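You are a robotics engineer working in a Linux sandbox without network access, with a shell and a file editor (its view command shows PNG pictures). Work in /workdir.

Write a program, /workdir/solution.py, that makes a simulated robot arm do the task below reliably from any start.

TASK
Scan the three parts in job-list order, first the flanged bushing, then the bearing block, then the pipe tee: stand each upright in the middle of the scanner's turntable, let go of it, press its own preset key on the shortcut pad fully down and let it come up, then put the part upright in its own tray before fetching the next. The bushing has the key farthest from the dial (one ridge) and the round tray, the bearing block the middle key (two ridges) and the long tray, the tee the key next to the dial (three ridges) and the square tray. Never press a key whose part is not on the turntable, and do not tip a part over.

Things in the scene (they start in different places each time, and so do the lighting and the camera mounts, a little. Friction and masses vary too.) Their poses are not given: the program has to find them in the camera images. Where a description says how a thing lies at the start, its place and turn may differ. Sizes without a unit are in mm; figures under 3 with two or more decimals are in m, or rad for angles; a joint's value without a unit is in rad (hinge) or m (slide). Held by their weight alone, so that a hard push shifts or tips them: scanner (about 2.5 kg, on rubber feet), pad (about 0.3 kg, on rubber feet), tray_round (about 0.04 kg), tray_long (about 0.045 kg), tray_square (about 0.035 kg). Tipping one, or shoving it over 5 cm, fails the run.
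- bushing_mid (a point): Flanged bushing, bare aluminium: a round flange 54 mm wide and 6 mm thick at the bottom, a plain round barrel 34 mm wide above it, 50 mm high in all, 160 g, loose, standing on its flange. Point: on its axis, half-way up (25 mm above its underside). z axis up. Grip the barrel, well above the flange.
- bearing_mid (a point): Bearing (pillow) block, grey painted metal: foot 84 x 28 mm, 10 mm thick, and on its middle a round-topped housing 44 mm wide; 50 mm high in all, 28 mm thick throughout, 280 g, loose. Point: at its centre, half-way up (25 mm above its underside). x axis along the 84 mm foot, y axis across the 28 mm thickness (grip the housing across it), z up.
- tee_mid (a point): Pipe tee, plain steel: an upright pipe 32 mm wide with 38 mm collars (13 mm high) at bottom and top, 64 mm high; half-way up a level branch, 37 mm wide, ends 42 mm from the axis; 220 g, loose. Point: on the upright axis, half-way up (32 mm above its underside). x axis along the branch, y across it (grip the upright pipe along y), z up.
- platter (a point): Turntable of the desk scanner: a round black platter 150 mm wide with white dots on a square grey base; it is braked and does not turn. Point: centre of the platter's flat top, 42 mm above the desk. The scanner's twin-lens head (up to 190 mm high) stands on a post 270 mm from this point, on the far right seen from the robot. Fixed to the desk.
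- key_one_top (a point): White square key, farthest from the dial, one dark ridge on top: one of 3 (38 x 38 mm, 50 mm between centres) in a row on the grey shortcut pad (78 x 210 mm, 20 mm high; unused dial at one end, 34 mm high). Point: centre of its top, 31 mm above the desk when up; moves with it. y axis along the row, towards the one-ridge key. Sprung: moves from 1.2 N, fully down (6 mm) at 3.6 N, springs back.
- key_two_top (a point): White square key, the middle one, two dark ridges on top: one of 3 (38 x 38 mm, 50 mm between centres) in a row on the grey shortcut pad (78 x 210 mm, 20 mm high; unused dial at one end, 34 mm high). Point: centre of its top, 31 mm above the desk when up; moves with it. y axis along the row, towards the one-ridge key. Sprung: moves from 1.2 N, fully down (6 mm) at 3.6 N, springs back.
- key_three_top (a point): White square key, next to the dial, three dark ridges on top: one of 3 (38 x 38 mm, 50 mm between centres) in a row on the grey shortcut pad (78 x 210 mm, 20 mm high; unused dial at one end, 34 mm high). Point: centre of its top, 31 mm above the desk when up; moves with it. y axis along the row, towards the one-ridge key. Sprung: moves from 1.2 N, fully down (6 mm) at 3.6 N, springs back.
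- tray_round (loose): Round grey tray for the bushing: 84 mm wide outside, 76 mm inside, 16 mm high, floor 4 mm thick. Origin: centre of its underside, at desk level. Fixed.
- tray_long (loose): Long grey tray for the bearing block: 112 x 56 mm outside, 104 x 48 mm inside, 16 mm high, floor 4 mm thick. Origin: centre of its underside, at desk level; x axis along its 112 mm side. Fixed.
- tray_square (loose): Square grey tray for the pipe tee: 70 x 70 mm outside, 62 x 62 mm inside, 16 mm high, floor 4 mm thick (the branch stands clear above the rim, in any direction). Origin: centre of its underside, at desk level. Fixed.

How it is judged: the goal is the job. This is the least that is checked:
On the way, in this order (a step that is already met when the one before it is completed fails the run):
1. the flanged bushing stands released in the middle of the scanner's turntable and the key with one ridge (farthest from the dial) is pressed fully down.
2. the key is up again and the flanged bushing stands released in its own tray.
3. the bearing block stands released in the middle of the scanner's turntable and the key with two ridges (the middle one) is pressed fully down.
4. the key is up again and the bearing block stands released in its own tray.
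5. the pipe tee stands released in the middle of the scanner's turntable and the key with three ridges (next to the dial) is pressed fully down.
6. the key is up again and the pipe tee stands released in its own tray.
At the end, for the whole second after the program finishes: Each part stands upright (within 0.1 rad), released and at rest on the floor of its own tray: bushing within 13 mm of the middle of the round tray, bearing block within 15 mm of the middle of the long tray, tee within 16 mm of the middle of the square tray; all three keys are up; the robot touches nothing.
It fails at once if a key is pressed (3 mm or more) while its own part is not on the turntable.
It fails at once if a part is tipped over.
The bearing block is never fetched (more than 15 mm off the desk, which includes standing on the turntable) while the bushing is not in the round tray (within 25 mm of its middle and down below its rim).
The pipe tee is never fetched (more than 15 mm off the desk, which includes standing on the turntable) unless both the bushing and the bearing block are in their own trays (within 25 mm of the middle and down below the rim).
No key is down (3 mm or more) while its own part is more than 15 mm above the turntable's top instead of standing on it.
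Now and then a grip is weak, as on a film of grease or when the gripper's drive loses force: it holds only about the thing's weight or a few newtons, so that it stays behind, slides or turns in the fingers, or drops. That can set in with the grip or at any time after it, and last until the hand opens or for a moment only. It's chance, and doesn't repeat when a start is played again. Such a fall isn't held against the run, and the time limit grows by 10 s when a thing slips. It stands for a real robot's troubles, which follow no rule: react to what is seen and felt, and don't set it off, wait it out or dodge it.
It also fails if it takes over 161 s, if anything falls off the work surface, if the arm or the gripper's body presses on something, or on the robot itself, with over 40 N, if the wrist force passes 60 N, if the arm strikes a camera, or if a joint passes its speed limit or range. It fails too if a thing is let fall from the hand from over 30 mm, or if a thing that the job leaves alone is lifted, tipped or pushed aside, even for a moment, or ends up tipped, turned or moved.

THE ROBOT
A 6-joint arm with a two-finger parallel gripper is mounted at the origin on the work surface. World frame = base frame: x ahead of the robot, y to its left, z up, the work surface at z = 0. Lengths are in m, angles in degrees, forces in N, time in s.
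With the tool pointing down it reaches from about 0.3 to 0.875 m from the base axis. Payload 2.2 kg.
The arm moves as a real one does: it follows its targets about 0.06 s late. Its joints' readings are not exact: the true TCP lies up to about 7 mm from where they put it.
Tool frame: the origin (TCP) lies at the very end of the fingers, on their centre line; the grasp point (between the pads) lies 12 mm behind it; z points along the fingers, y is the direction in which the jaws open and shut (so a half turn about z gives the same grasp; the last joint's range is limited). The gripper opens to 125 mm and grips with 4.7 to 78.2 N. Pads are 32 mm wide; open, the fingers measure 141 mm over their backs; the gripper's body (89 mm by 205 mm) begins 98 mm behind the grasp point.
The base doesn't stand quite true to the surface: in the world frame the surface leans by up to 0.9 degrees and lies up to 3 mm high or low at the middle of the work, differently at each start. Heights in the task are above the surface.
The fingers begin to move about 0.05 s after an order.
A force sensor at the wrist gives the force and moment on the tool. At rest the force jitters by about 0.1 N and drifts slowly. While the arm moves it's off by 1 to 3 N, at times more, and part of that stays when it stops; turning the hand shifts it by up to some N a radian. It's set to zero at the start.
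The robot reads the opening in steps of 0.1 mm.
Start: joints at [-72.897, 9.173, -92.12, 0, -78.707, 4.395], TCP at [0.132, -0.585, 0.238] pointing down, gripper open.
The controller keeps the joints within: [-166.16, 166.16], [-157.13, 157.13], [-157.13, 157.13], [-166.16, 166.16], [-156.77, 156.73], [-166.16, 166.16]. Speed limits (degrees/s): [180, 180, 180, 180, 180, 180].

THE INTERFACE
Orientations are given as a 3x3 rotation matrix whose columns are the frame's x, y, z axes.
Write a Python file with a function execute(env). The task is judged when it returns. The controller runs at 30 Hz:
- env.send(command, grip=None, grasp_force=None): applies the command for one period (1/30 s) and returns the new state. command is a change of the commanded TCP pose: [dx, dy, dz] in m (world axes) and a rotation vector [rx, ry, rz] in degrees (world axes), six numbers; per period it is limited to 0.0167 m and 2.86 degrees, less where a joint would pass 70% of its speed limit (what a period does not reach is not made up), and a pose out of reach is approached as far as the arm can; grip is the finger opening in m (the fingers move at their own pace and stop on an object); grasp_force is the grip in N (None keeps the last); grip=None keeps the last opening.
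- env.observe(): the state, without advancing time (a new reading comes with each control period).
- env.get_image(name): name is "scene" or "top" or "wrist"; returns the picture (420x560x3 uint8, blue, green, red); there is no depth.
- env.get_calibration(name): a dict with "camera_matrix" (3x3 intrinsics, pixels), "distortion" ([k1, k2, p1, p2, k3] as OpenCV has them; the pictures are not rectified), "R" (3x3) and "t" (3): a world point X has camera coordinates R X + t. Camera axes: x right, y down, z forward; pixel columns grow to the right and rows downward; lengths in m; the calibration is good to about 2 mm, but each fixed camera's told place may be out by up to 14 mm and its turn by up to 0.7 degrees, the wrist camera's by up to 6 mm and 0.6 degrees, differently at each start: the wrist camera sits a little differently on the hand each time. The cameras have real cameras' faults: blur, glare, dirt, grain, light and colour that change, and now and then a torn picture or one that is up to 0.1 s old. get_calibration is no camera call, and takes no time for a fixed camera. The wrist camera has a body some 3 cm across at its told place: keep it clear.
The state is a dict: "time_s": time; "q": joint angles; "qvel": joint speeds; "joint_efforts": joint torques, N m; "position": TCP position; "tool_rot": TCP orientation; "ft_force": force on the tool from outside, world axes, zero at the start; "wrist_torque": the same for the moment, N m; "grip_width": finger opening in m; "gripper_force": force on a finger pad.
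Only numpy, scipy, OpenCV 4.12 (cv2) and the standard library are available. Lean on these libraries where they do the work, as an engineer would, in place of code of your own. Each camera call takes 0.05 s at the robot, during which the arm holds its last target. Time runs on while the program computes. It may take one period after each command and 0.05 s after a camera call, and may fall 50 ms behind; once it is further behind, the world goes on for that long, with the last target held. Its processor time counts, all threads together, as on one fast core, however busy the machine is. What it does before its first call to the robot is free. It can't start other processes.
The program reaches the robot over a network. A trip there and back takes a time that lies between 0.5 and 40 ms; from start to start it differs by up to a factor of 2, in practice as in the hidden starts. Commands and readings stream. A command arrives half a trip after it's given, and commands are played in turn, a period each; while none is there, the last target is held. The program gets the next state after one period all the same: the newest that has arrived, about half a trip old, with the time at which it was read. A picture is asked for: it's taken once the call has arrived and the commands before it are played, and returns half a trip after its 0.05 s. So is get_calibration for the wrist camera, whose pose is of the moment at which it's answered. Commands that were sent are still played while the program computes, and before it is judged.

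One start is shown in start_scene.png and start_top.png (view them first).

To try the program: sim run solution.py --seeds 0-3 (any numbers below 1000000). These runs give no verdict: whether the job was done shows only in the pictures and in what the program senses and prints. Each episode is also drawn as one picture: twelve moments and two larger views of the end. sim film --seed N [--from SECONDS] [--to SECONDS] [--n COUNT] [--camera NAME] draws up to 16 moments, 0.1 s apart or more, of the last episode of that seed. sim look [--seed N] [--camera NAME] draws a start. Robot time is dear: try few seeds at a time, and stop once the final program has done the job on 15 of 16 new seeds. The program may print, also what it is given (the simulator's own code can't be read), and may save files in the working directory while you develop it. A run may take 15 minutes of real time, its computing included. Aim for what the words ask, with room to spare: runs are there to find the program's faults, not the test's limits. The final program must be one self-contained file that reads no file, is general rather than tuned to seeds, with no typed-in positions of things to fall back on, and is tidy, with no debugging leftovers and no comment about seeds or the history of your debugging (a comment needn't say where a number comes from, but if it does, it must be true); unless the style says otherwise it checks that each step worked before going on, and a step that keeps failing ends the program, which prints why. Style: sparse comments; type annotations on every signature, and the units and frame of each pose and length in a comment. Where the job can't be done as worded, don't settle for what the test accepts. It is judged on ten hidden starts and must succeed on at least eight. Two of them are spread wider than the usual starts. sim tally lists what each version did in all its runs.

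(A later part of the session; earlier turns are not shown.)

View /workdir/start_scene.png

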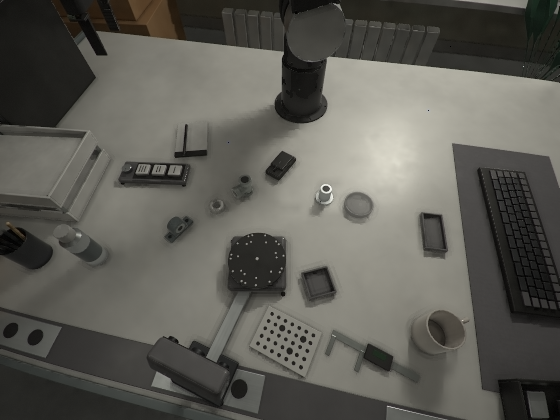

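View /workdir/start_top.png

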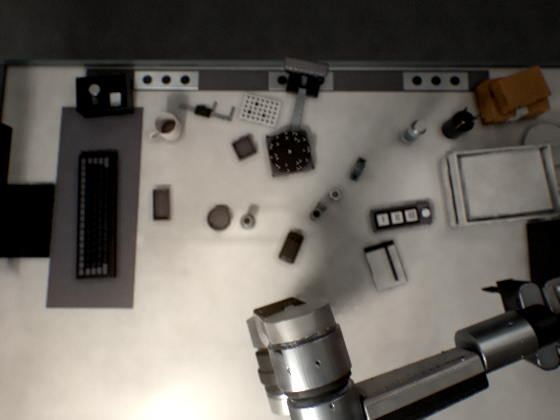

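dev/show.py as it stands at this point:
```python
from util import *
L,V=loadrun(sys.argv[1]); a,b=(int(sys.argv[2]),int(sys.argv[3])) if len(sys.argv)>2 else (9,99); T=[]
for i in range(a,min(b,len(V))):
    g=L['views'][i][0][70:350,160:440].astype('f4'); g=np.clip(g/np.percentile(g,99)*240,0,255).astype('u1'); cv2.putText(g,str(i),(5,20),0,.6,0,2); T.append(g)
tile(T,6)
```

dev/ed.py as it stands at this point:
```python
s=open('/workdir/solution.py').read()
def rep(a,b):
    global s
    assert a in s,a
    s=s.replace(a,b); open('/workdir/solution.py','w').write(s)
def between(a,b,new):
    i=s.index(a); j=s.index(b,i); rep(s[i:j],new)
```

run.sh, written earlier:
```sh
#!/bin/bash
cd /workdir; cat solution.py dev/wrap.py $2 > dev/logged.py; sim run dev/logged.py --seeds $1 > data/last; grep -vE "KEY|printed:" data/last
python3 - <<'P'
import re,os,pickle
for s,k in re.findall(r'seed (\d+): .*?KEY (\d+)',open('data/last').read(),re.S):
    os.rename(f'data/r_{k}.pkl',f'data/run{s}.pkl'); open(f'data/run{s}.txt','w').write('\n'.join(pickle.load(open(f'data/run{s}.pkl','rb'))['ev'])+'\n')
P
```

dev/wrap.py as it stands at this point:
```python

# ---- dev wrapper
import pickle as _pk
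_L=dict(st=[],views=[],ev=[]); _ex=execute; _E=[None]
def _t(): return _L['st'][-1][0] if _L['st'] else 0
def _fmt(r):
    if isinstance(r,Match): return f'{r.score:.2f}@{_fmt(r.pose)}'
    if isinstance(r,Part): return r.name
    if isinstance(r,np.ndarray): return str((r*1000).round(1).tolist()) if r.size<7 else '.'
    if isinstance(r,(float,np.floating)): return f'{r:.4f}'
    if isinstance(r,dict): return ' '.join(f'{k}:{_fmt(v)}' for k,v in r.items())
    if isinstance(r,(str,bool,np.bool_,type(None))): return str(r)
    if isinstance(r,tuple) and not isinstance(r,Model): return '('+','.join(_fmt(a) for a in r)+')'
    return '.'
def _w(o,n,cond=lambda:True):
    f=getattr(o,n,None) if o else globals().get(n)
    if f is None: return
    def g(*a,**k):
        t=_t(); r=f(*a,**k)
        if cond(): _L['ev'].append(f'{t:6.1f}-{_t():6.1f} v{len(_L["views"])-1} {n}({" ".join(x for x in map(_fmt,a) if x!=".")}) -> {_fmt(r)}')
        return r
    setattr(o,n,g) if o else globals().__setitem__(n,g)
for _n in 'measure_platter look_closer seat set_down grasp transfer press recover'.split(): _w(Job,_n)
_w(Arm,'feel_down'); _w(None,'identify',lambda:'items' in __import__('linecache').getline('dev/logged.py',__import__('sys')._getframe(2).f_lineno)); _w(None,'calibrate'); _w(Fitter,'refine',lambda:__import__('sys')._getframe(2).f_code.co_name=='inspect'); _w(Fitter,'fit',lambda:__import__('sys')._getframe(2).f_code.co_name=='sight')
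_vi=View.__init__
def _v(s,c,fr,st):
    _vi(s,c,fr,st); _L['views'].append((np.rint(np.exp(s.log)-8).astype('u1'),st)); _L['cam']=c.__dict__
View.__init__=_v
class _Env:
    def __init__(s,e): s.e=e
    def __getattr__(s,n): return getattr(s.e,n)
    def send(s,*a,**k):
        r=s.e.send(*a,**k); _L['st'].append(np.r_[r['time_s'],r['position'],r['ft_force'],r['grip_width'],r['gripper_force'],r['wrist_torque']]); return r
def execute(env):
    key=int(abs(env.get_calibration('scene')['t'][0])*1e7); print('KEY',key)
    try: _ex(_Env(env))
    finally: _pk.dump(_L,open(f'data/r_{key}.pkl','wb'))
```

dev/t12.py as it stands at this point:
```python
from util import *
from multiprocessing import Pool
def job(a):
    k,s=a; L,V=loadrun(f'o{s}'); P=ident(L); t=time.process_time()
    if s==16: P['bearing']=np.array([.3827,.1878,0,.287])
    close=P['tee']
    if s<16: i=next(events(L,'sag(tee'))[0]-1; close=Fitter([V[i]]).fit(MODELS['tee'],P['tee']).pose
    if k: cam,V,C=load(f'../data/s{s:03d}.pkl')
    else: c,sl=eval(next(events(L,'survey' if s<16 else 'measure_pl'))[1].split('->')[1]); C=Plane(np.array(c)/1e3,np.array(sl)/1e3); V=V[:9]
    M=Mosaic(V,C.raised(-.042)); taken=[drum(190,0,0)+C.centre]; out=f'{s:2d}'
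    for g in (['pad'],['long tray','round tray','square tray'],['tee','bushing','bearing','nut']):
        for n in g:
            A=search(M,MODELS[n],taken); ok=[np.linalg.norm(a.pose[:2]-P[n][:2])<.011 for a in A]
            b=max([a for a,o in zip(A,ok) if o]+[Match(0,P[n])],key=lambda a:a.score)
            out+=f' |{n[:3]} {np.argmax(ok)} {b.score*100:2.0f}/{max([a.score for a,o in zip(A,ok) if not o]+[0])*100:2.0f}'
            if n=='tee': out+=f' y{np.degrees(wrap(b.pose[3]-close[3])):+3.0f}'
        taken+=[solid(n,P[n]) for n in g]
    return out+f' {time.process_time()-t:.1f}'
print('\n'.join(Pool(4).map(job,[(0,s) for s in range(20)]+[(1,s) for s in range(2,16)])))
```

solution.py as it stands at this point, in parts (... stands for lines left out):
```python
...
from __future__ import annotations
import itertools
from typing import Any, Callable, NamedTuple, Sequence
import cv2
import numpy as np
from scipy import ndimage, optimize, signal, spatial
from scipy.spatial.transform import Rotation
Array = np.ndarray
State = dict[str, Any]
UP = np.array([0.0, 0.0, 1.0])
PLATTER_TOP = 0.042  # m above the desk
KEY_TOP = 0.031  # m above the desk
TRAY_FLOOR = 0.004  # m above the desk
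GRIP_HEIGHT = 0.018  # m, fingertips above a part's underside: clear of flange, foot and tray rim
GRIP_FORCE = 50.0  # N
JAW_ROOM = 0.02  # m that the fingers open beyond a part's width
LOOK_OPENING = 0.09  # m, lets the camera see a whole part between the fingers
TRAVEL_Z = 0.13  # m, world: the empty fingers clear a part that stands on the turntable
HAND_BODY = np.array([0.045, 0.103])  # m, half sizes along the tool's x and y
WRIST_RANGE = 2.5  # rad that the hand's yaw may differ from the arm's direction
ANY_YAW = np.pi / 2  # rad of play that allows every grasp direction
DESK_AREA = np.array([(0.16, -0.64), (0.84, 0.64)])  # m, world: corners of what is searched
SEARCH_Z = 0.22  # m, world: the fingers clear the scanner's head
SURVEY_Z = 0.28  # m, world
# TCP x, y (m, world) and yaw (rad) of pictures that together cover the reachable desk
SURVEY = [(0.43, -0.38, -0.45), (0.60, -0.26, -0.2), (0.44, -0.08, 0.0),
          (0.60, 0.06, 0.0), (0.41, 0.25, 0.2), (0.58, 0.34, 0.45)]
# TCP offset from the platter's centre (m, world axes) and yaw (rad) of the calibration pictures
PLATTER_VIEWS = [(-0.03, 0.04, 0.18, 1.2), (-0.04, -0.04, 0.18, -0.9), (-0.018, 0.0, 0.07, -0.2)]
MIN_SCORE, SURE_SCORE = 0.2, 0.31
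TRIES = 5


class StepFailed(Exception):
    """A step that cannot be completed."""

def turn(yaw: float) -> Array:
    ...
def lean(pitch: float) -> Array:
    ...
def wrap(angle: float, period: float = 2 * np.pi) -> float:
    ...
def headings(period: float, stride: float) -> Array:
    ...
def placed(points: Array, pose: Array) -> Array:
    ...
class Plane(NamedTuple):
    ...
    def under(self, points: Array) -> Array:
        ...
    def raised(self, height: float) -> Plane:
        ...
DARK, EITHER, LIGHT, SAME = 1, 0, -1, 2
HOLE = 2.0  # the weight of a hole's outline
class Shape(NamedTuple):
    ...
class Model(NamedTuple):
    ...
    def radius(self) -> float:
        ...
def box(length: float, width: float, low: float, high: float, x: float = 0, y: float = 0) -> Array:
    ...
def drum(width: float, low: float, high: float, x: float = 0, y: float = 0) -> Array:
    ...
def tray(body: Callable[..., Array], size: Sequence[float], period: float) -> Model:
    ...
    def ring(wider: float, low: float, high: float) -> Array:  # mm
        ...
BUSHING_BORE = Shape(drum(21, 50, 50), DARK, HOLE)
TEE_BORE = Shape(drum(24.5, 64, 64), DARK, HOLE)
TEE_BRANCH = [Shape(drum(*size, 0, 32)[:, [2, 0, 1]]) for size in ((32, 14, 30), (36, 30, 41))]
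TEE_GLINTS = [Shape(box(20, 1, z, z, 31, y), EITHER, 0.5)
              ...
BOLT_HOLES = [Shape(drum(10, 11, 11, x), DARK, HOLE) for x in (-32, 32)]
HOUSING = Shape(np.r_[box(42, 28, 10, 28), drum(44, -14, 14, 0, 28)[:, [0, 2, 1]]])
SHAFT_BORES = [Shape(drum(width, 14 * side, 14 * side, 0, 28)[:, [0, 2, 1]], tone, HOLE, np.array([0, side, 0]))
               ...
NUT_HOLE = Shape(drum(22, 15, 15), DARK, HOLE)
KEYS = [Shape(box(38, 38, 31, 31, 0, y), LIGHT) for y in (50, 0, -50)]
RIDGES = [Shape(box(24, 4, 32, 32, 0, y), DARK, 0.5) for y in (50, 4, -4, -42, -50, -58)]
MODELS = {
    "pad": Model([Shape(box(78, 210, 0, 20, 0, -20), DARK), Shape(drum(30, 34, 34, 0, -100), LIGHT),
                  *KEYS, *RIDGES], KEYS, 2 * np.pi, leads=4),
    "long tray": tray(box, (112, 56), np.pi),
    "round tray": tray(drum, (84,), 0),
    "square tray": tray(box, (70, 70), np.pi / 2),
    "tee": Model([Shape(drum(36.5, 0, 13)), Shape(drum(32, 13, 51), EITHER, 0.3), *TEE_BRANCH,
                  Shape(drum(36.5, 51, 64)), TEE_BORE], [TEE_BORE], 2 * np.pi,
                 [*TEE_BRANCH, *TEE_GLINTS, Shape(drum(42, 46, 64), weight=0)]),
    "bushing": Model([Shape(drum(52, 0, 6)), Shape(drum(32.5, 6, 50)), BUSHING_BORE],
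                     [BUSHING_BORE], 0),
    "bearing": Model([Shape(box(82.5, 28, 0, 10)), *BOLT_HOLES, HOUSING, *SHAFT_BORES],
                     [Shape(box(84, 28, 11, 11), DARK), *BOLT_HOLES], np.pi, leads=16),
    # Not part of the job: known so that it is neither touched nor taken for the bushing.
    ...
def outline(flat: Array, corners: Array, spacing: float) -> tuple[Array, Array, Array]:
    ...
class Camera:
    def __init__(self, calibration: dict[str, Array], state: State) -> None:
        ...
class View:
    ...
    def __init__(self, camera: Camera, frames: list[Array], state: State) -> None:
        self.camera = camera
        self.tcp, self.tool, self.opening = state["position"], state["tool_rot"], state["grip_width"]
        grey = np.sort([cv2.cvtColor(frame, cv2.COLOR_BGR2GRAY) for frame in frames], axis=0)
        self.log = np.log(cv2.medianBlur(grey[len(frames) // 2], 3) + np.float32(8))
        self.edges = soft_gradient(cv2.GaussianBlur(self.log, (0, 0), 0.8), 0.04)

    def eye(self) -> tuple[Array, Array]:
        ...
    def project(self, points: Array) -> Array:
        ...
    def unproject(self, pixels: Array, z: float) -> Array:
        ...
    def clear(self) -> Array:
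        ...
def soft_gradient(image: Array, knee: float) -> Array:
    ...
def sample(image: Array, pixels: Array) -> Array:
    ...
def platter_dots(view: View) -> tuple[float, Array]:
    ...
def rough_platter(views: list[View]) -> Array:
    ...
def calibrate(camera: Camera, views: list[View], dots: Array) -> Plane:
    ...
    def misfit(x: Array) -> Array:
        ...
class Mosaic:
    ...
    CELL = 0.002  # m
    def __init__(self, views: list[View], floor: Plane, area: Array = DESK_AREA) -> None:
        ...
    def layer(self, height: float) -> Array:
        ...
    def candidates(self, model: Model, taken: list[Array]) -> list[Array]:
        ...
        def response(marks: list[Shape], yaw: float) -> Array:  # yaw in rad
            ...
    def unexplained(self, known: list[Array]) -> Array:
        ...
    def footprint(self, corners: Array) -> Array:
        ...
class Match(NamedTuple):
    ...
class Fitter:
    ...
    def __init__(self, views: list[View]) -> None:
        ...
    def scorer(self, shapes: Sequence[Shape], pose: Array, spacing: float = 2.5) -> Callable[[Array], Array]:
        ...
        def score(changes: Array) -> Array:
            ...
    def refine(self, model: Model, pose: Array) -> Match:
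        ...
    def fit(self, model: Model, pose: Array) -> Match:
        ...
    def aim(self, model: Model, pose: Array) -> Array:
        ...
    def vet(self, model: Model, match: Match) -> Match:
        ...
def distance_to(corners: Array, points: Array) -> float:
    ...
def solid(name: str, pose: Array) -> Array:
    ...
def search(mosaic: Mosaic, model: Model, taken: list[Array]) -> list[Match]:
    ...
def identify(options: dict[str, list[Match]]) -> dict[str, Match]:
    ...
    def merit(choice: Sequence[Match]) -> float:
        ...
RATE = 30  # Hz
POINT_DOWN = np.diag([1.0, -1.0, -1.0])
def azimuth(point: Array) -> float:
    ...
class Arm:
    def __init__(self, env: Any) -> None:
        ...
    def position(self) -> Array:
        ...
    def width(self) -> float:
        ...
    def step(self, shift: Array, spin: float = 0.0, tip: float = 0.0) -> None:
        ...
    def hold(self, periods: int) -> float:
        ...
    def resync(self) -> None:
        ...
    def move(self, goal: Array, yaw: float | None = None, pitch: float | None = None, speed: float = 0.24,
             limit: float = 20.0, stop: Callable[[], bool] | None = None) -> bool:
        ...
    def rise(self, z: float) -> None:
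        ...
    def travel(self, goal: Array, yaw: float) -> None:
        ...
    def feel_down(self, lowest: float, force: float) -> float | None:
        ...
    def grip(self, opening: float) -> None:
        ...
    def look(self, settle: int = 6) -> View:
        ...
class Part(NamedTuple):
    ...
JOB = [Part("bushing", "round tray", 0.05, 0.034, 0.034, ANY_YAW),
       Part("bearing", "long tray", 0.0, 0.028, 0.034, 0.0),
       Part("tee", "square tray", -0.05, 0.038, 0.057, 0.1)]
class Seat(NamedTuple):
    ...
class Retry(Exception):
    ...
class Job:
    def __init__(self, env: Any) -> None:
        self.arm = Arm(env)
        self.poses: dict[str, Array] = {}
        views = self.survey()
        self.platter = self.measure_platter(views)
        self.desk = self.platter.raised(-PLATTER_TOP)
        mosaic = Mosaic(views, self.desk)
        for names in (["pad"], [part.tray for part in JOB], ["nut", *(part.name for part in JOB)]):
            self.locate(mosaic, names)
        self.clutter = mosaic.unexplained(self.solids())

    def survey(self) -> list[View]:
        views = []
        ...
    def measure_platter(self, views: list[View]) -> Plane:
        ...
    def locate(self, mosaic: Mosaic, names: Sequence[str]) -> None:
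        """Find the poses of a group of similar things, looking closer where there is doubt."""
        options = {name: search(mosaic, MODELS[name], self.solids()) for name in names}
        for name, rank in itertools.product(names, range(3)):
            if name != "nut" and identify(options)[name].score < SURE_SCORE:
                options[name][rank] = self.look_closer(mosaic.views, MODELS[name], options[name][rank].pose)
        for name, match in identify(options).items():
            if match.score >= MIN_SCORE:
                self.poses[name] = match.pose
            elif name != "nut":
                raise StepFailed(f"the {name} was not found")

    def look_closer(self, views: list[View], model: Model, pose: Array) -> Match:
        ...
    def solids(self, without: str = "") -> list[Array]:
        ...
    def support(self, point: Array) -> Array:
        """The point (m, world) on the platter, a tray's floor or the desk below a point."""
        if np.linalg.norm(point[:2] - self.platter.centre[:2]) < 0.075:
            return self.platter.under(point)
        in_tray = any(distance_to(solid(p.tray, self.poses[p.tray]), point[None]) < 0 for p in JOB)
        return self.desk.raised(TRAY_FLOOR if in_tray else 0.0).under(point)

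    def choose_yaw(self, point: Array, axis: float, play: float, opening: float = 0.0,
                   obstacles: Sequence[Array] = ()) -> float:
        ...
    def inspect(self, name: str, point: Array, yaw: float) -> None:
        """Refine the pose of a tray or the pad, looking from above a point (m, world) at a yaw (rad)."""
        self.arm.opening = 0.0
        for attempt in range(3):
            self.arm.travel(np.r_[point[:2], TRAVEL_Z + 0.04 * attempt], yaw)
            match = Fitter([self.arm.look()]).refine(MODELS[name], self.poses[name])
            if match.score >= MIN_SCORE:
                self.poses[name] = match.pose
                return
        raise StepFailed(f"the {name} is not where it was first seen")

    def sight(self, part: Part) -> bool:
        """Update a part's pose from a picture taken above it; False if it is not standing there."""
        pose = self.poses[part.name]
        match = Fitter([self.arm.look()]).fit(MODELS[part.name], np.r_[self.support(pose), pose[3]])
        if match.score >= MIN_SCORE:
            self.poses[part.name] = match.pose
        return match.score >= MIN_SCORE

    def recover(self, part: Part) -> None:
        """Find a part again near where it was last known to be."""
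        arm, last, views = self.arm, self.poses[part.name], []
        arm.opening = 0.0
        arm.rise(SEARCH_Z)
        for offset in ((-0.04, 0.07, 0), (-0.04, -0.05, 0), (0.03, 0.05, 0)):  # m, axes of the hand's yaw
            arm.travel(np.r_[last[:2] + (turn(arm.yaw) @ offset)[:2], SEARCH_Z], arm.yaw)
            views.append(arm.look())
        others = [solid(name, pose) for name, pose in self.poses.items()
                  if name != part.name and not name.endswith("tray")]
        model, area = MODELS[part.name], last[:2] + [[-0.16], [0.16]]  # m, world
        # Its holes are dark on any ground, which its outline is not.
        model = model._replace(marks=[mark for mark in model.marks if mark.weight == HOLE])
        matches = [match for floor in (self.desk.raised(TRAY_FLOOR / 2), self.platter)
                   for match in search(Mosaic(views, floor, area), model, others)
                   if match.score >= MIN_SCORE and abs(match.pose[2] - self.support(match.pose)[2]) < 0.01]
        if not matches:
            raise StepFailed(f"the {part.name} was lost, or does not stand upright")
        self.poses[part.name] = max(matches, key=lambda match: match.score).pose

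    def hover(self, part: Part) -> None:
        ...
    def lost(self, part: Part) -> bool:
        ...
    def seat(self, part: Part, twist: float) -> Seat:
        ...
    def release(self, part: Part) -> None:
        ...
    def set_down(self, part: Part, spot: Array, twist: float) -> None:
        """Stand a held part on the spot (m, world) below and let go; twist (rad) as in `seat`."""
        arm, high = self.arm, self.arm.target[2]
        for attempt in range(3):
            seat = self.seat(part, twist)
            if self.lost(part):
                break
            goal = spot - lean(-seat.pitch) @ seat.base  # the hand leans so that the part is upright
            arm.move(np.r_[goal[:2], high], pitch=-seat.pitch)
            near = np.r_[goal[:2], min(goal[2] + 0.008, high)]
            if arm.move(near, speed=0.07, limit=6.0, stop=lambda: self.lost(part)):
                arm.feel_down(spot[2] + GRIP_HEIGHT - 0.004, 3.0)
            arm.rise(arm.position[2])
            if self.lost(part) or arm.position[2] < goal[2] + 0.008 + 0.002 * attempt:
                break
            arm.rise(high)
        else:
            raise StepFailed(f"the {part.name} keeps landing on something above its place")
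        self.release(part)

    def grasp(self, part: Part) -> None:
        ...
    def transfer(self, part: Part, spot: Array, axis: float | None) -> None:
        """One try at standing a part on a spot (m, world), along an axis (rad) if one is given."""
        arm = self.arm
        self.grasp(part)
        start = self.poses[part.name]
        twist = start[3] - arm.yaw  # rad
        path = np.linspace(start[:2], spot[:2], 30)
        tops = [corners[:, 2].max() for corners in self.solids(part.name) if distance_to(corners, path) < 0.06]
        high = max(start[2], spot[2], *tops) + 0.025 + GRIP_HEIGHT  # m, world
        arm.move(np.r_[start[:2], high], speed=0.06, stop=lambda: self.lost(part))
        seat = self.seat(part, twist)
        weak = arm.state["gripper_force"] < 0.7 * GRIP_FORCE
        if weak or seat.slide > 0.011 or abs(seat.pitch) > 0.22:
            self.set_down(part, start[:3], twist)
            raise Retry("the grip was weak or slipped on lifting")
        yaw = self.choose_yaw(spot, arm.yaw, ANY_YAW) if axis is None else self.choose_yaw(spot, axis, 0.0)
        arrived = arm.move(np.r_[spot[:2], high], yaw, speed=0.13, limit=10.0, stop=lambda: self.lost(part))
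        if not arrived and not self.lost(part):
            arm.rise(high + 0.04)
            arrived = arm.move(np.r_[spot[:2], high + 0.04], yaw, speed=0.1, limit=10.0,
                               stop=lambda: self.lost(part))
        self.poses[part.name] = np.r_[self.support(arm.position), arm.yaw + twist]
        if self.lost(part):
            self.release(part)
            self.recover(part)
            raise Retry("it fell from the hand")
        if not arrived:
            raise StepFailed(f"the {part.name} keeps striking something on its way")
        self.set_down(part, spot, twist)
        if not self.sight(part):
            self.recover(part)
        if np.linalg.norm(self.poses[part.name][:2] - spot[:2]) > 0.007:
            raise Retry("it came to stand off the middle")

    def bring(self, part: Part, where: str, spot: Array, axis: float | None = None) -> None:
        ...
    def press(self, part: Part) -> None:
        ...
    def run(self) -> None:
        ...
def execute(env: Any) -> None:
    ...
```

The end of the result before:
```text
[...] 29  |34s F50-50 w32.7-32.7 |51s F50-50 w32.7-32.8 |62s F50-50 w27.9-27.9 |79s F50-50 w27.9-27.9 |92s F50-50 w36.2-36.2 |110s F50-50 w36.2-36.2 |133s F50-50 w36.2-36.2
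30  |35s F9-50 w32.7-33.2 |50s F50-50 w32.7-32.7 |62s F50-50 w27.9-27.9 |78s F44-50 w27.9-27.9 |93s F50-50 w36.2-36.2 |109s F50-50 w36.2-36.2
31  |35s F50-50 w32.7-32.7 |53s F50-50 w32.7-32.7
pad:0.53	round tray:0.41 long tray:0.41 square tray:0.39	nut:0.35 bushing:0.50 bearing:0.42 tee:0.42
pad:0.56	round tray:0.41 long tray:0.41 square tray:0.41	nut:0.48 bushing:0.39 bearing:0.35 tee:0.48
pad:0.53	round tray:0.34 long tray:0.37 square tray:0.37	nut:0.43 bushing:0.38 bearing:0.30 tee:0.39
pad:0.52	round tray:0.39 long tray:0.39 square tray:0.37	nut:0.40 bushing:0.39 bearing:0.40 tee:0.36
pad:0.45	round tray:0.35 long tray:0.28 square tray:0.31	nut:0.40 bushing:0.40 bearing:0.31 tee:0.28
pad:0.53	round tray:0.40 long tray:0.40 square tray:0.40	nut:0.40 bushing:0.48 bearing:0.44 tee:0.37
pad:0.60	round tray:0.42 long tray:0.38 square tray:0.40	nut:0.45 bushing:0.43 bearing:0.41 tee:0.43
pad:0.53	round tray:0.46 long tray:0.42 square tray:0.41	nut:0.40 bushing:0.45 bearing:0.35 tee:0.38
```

```bash
cd /workdir/dev; for s in $(seq 20 31); do cp ../data/run$s.pkl ../data/runo$s.pkl; done; grep identify ../data/run31.txt | tail -1; tail -12 ../data/run31.txt; echo; tail -22 ../data/run29.txt; echo; grep -E "closer| fit" ../data/run28.txt; python3 show.py 31 21 27; mv ../pics/m0.png ../pics/a.png; python3 show.py 29 35 47; mv ../pics/m0.png ../pics/b.png;  python3 show.py 28 9 21; python3 -c "
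import cv2,numpy as np
cv2.imwrite('../pics/m0.png',np.vstack([cv2.imread(f'../pics/{n}.png') for n in ('a','b','m0')]))"
```

View /workdir/pics/m0.png

```text
  20.4-  20.4 v8 identify(nut:. bushing:. bearing:. tee:.) -> nut:0.40@[514.0, -130.0, -2.7, 0.0] bushing:0.45@[480.8, -196.3, -3.6, 0.0] bearing:0.35@[427.3, 81.8, -2.0, 1926.2] tee:0.38@[579.7, -347.3, -3.7, 4956.7]
  59.1-  59.1 v20 fit([660.0, 185.5, 5.1, -360.0]) -> 0.48@[660.5, 185.0, 5.1, -360.0]
  49.2-  59.1 v20 transfer(bushing [660.6, 185.0, 5.1] None) -> None
  61.1-  61.1 v21 fit([427.3, 81.8, -2.0, 1926.2]) -> 0.18@[423.3, 80.5, -2.0, 1894.7]
  61.1-  66.3 v24 recover(bearing) -> None
  68.8-  68.8 v25 fit([425.8, 81.3, -2.0, 1940.7]) -> 0.16@[423.8, 80.8, -2.0, 1904.3]
  68.8-  74.0 v28 recover(bearing) -> None
  76.4-  76.4 v29 fit([425.5, 81.3, -2.0, 1940.7]) -> 0.18@[423.7, 81.1, -2.0, 1909.2]
  76.4-  81.6 v32 recover(bearing) -> None
  84.0-  84.0 v33 fit([425.5, 81.3, -2.0, 1940.7]) -> 0.17@[423.7, 80.8, -2.0, 1904.3]
  84.0-  89.2 v36 recover(bearing) -> None
  91.7-  91.7 v37 fit([425.5, 81.3, -2.0, 1940.7]) -> 0.18@[423.8, 81.1, -2.0, 1916.5]
  91.7-  96.9 v40 recover(bearing) -> None

 102.8- 103.4 v34 feel_down(0.0195 5.0000) -> 0.0295
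  98.7- 105.8 v34 press(tee) -> None
 108.1- 108.1 v35 fit([577.4, -26.0, 40.3, 3281.2]) -> 0.56@[577.4, -26.2, 40.3, 3281.2]
 105.8- 109.5 v35 grasp(tee) -> None
 110.1- 110.4 v36 seat(tee 3.1416) -> ([-1.0, 0.0, -22.0],0.0040,0.0000)
 112.0- 112.3 v37 seat(tee 3.1416) -> ([-1.0, 0.0, -22.0],0.0040,0.0000)
 113.4- 114.4 v37 feel_down(0.0135 3.0000) -> 0.0186
 112.0- 116.1 v37 set_down(tee [605.7, 179.3, -0.5] 3.1416) -> None
 116.5- 116.5 v38 fit([605.5, 179.0, -0.5, 3281.2]) -> 0.49@[612.5, 181.5, -0.5, 3665.2]
 117.5- 117.5 v39 fit([612.5, 181.5, -0.6, 3665.2]) -> 0.45@[612.8, 181.5, -0.6, 2338.7]
 119.5- 119.5 v40 fit([612.8, 181.5, -0.6, 2338.7]) -> 0.47@[612.8, 181.5, -0.6, 3316.1]
 121.0- 121.0 v41 fit([612.8, 181.5, -0.6, 3316.1]) -> 0.49@[612.6, 181.5, -0.6, 3630.3]
 121.0- 126.2 v44 recover(tee) -> None
 129.3- 129.3 v45 fit([611.9, 181.2, -0.6, 3700.1]) -> 0.45@[612.7, 181.5, -0.6, 3420.8]
 130.3- 130.3 v46 fit([612.7, 181.5, -0.6, 3420.8]) -> 0.49@[612.7, 182.0, -0.6, 3316.1]
 126.2- 132.5 v46 grasp(tee) -> None
 133.2- 133.5 v47 seat(tee 3.1416) -> ([0.0, 1.0, -18.0],-0.0000,0.0000)
 134.0- 134.3 v48 seat(tee 3.1416) -> ([0.0, 1.0, -18.0],-0.0000,0.0000)
 135.2- 136.0 v48 feel_down(0.0135 3.0000) -> 0.0178
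 134.0- 137.7 v48 set_down(tee [605.7, 179.3, -0.5] 3.1416) -> None
 138.1- 138.1 v49 fit([605.5, 179.5, -0.5, 3316.1]) -> 0.48@[605.3, 179.0, -0.5, 3316.1]
 126.2- 138.1 v49 transfer(tee [605.7, 179.3, -0.5] None) -> None

  20.1-  25.5 v9 look_closer([330.7, 316.5, 0.2, 0.0]) -> 0.35@[329.7, 317.3, 0.2, 0.0]
  25.5-  27.4 v10 look_closer([628.5, 168.0, 0.8, 750.6]) -> 0.28@[628.5, 168.2, 0.8, 755.8]
  27.4-  30.3 v11 look_closer([259.7, -331.0, -1.7, 322.9]) -> 0.14@[259.7, -330.0, -1.7, 296.8]
  30.3-  31.9 v12 look_closer([414.5, -361.2, -1.2, 2076.3]) -> 0.08@[418.0, -375.7, -1.2, 1845.0]
  31.9-  35.0 v13 look_closer([566.3, 313.0, 0.9, 642.0]) -> 0.31@[566.5, 313.0, 0.9, 642.0]
  35.0-  40.9 v14 look_closer([466.3, -150.7, -0.6, 412.6]) -> 0.31@[465.8, -150.7, -0.6, 424.7]
  40.9-  42.8 v15 look_closer([776.5, 143.2, 1.1, 1313.8]) -> 0.18@[777.0, 143.7, 1.1, 1321.1]
  42.8-  44.1 v16 look_closer([819.0, 39.5, 1.1, 2724.2]) -> 0.21@[803.0, 46.5, 1.1, 2818.7]
  44.1-  45.8 v17 look_closer([633.0, -240.7, -0.3, 2268.9]) -> 0.28@[633.0, -240.7, -0.3, 2268.9]
  45.8-  48.0 v18 look_closer([512.0, -22.5, -0.2, 4363.3]) -> 0.17@[507.9, -26.7, -0.2, 6213.4]
  48.0-  50.6 v19 look_closer([668.7, 470.0, 1.7, 418.9]) -> 0.10@[669.0, 470.0, 1.7, 4642.6]
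  57.7-  57.7 v23 fit([506.7, -27.8, -0.1, 0.0]) -> 0.41@[506.4, -27.3, -0.1, 0.0]
  66.0-  66.0 v26 fit([639.4, -14.2, 42.3, -90.0]) -> 0.54@[639.7, -14.7, 42.3, -90.0]
  74.3-  74.3 v28 fit([639.7, -14.7, 42.3, -90.0]) -> 0.53@[639.7, -14.7, 42.3, -90.0]
  84.2-  84.2 v31 fit([329.9, 316.9, 4.2, -90.0]) -> 0.54@[328.9, 317.4, 4.2, -90.0]
  86.6-  86.6 v32 fit([465.8, -150.7, -0.6, 424.7]) -> 0.27@[465.0, -150.5, -0.6, 412.6]
  95.6-  95.6 v35 fit([639.4, -14.3, 42.3, 232.6]) -> 0.34@[640.9, -13.8, 42.3, 232.6]
 104.1- 104.1 v37 fit([640.9, -13.8, 42.3, 232.6]) -> 0.35@[640.6, -13.8, 42.3, 232.6]
 112.1- 112.1 v40 fit([628.4, 168.3, 4.8, 755.8]) -> 0.23@[628.4, 168.3, 4.8, 755.8]
 114.7- 114.7 v41 fit([633.0, -240.7, -0.3, 2268.9]) -> 0.29@[634.7, -241.2, -0.3, 2303.8]
 123.8- 123.8 v44 fit([639.8, -14.6, 42.3, 2933.8]) -> 0.46@[640.3, -14.6, 42.3, 2967.1]
 132.6- 132.6 v46 fit([640.3, -14.6, 42.3, 2967.1]) -> 0.46@[640.3, -14.6, 42.3, 2967.1]
 141.9- 141.9 v49 fit([567.2, 312.3, 4.9, 2967.1]) -> 0.37@[566.2, 312.5, 4.9, 2862.3]
```

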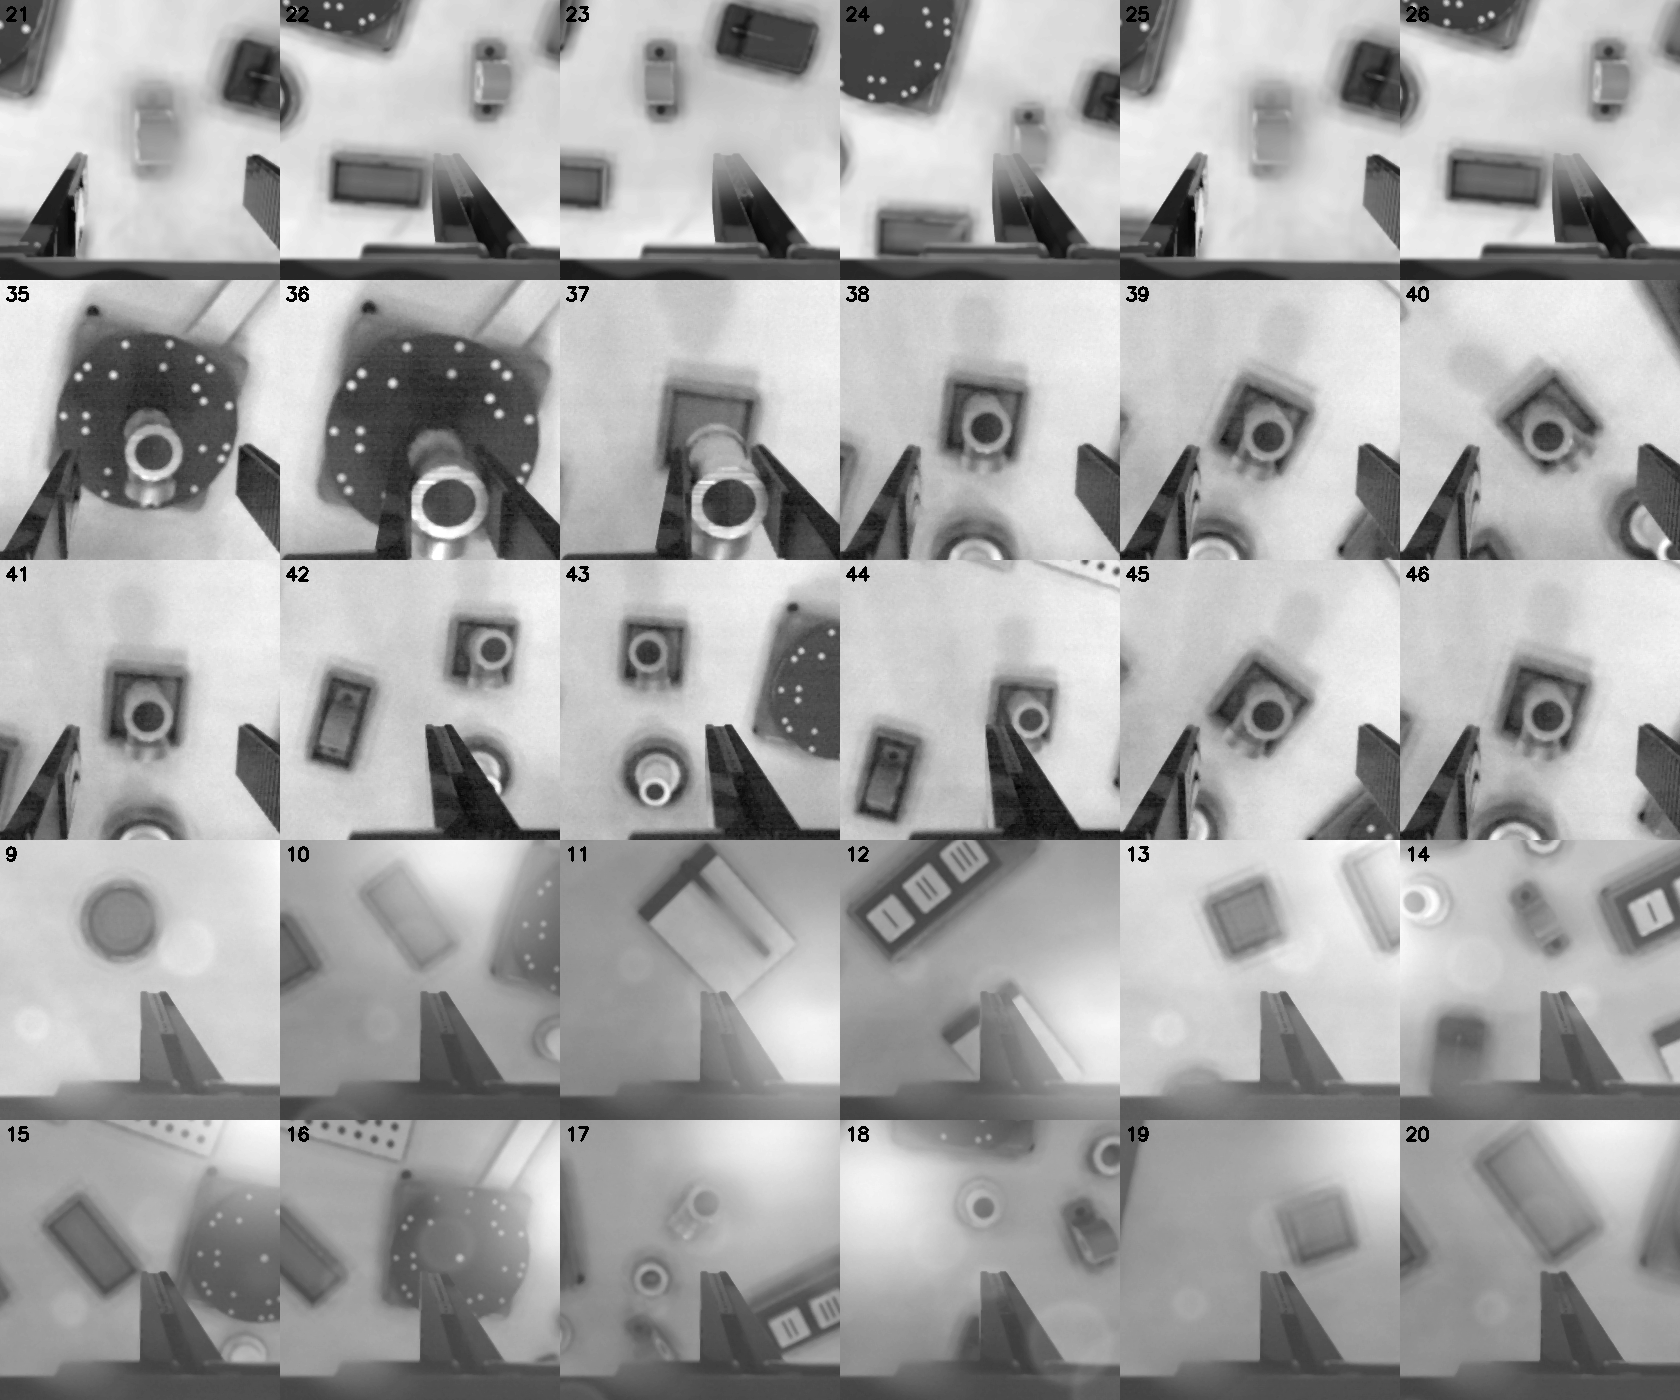

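```bash
cd /workdir/dev; python3 - <<'E'
from ed import *
rep('''        self.log = np.log(cv2.medianBlur(grey[len(frames) // 2], 3) + np.float32(8))
''','''        log = np.log(cv2.medianBlur(grey[len(frames) // 2], 3) + np.float32(8))
        black, desk = np.percentile(log[::4, ::4], (8, 60))
        self.log = log * float(np.clip(1.2 / (desk - black + 1e-3), 1, 2.5))  # makes up for glare
''')
between("    def sight(","    def recover",'''    def sight(self, part: Part) -> bool:
        """Update a part's pose from a picture taken above it; False if it is not standing there."""
        arm, model, pose = self.arm, MODELS[part.name], self.poses[part.name]
        pose, above = np.r_[self.support(pose), pose[3]], arm.target
        if model.pointer and self.in_tray(pose):  # the tray's edges would mislead the pointer
            model = model._replace(pointer=(), period=0)
        match = Fitter([arm.look()]).fit(model, pose)
        for offset in SIDE_STEPS:
            if match.score >= MIN_SCORE + 0.06:
                break
            arm.travel(above + turn(arm.yaw) @ offset, arm.yaw)
            match = max(match, Fitter([arm.look()]).fit(model, pose), key=lambda m: m.score)
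        if match.score >= MIN_SCORE:
            self.poses[part.name] = match.pose
        return match.score >= MIN_SCORE

''')
rep("MIN_SCORE, SURE","# TCP offsets (m, axes of the hand's yaw) that bring a part out from behind dirt on the lens\nSIDE_STEPS = [(-0.06, 0.03, 0.0), (-0.06, -0.04, 0.0)]\nMIN_SCORE, SURE")
rep('''        in_tray = any(distance_to(solid(p.tray, self.poses[p.tray]), point[None]) < 0 for p in JOB)
        return self.desk.raised(TRAY_FLOOR if in_tray else 0.0).under(point)
''','''        return self.desk.raised(TRAY_FLOOR if self.in_tray(point) else 0.0).under(point)

    def in_tray(self, point: Array) -> bool:
        """Whether a point (m, world) lies over any tray."""
        return any(distance_to(solid(part.tray, self.poses[part.tray]), point[None]) < 0 for part in JOB)
''')
between("        for name, rank in itertools.product(names","        for name, match in identify(options).items():\n            if match.score >= MIN",'''        for name, rank in itertools.product(names, range(3)):
            best, found = identify(options)[name].score, options[name]
            contested = best < SURE_SCORE and found[max(rank, 1)].score > 0.72 * best
            if name != "nut" and (contested or best < MIN_SCORE):
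                found[rank] = self.look_closer(mosaic.views, MODELS[name], found[rank].pose)
''')
rep('''        for attempt in range(3):
            self.arm.travel(np.r_[point[:2], TRAVEL_Z + 0.04 * attempt], yaw)
''','''        for offset in ((0, 0, 0), (0, 0.07, 0.04), (0, -0.07, 0.04)):  # m, axes of the hand's yaw
            self.arm.travel(np.r_[point[:2], TRAVEL_Z] + turn(yaw) @ offset, yaw)
''')
rep("- spot[:2]) > 0.007:","- spot[:2]) > (0.009 if self.in_tray(spot) else 0.007):")
rep('''        self.clutter = mosaic.unexplained(self.solids())
''','''        self.clutter = mosaic.unexplained(self.solids())
        if self.arm.target[2] > TRAVEL_Z + 0.02:  # come down where nothing tall stands
            self.arm.travel(np.r_[self.platter.centre[:2], SEARCH_Z], 0.0)
''')
E
sed -i "s/np.rint(np.exp(s.log)-8).astype('u1')/np.sort([cv2.cvtColor(f,6) for f in fr],axis=0)[1]/" wrap.py
sed -i "s/for s in range(20)\]+\[(1,s) for s in range(2,16)\]/for s in [2,6,9]+list(range(16,32))]/" t12.py; OMP_NUM_THREADS=1 python3 t12.py;  ./run.sh 31,28,29 | grep -v drawn
```

```text
 2 |pad 0 51/34 |lon 0 36/22 |rou 0 43/21 |squ 0 38/22 |tee 0 37/19 y -4 |bus 0 48/26 |bea 0 40/20 |nut 0 38/24 6.3
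 6 |pad 0 45/26 |lon 0 31/23 |rou 0 36/20 |squ 0 34/18 |tee 0 38/16 y +0 |bus 0 36/24 |bea 0 34/16 |nut 0 33/24 6.1
 9 |pad 0 54/39 |lon 0 40/19 |rou 0 40/26 |squ 0 38/26 |tee 0 35/22 y +2 |bus 0 39/19 |bea 0 34/14 |nut 0 48/24 5.8
16 |pad 0 57/39 |lon 0 40/21 |rou 0 38/26 |squ 0 40/24 |tee 0 46/11 y -2 |bus 0 40/11 |bea 0 27/19 |nut 0 38/26 5.2
17 |pad 0 58/37 |lon 0 45/22 |rou 0 40/23 |squ 0 44/20 |tee 0 35/18 y +0 |bus 0 38/18 |bea 0 36/19 |nut 0 38/33 6.1
18 |pad 0 50/36 |lon 0 41/21 |rou 0 40/19 |squ 0 33/19 |tee 0 46/18 y -0 |bus 0 44/30 |bea 0 36/19 |nut 0 37/22 6.1
19 |pad 0 55/37 |lon 0 38/21 |rou 0 36/20 |squ 0 40/19 |tee 0 36/15 y -0 |bus 0 35/21 |bea 0 35/17 |nut 0 45/16 5.9
20 |pad 0 59/39 |lon 0 44/19 |rou 0 45/21 |squ 0 39/22 |tee 0 41/22 y +0 |bus 0 41/28 |bea 0 40/19 |nut 0 46/26 5.9
21 |pad 0 55/32 |lon 0 44/15 |rou 0 43/21 |squ 0 40/21 |tee 0 47/24 y -0 |bus 0 40/12 |bea 0 35/18 |nut 0 45/28 5.9
22 |pad 0 56/37 |lon 0 44/25 |rou 0 42/23 |squ 0 38/21 |tee 0 46/16 y +0 |bus 0 38/23 |bea 0 35/18 |nut 0 48/15 5.9
23 |pad 0 53/33 |lon 0 41/17 |rou 0 41/21 |squ 0 35/19 |tee 0 43/18 y -0 |bus 0 41/24 |bea 0 42/20 |nut 0 40/26 5.7
24 |pad 0 52/33 |lon 0 41/17 |rou 0 41/21 |squ 0 39/19 |tee 0 42/17 y -0 |bus 0 50/27 |bea 0 42/18 |nut 0 34/27 6.0
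25 |pad 0 56/42 |lon 0 41/20 |rou 0 41/23 |squ 0 40/21 |tee 0 47/18 y +0 |bus 0 38/29 |bea 0 34/18 |nut 0 48/22 5.5
26 |pad 0 56/37 |lon 0 39/24 |rou 0 35/22 |squ 0 39/20 |tee 0 41/19 y -0 |bus 0 41/27 |bea 0 31/18 |nut 0 46/16 5.8
27 |pad 0 51/34 |lon 0 38/26 |rou 0 39/19 |squ 0 37/20 |tee 0 36/21 y +0 |bus 0 38/20 |bea 0 39/16 |nut 0 39/20 6.3
28 |pad 0 53/36 |lon 0 35/12 |rou 0 36/19 |squ 0 36/21 |tee 0 37/16 y +2 |bus 0 49/21 |bea 0 36/24 |nut 0 49/26 5.9
29 |pad 0 52/31 |lon 0 40/16 |rou 0 40/18 |squ 0 40/19 |tee 0 37/14 y -0 |bus 0 47/30 |bea 0 43/16 |nut 0 39/26 5.6
30 |pad 0 59/44 |lon 0 38/19 |rou 0 41/27 |squ 0 39/21 |tee 0 43/17 y -0 |bus 0 42/25 |bea 0 41/24 |nut 0 45/15 5.4
31 |pad 0 53/34 |lon 0 42/17 |rou 0 46/20 |squ 0 41/25 |tee 0 38/22 y +0 |bus 0 45/31 |bea 0 35/19 |nut 0 40/21 6.0
seed 31: ran (124.17 s, 5.65 s of it while the program computed)
  peaks (forces smoothed over 0.04 s; joint_speed as a share of its limit): {'wrist_N': 14.69, 'joint_speed': 0.53}
    All three parts are scanned and in their trays.
seed 28: ran (123.26 s, 5.26 s of it while the program computed)
  peaks (forces smoothed over 0.04 s; joint_speed as a share of its limit): {'wrist_N': 15.23, 'joint_speed': 0.52}
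    Taking the bushing to the turntable: the grip was weak or slipped on lifting.
    All three parts are scanned and in their trays.
seed 29: ran (118.16 s, 5.34 s of it while the program computed)
  peaks (forces smoothed over 0.04 s; joint_speed as a share of its limit): {'wrist_N': 14.91, 'joint_speed': 0.55}
    All three parts are scanned and in their trays.
3 run
```

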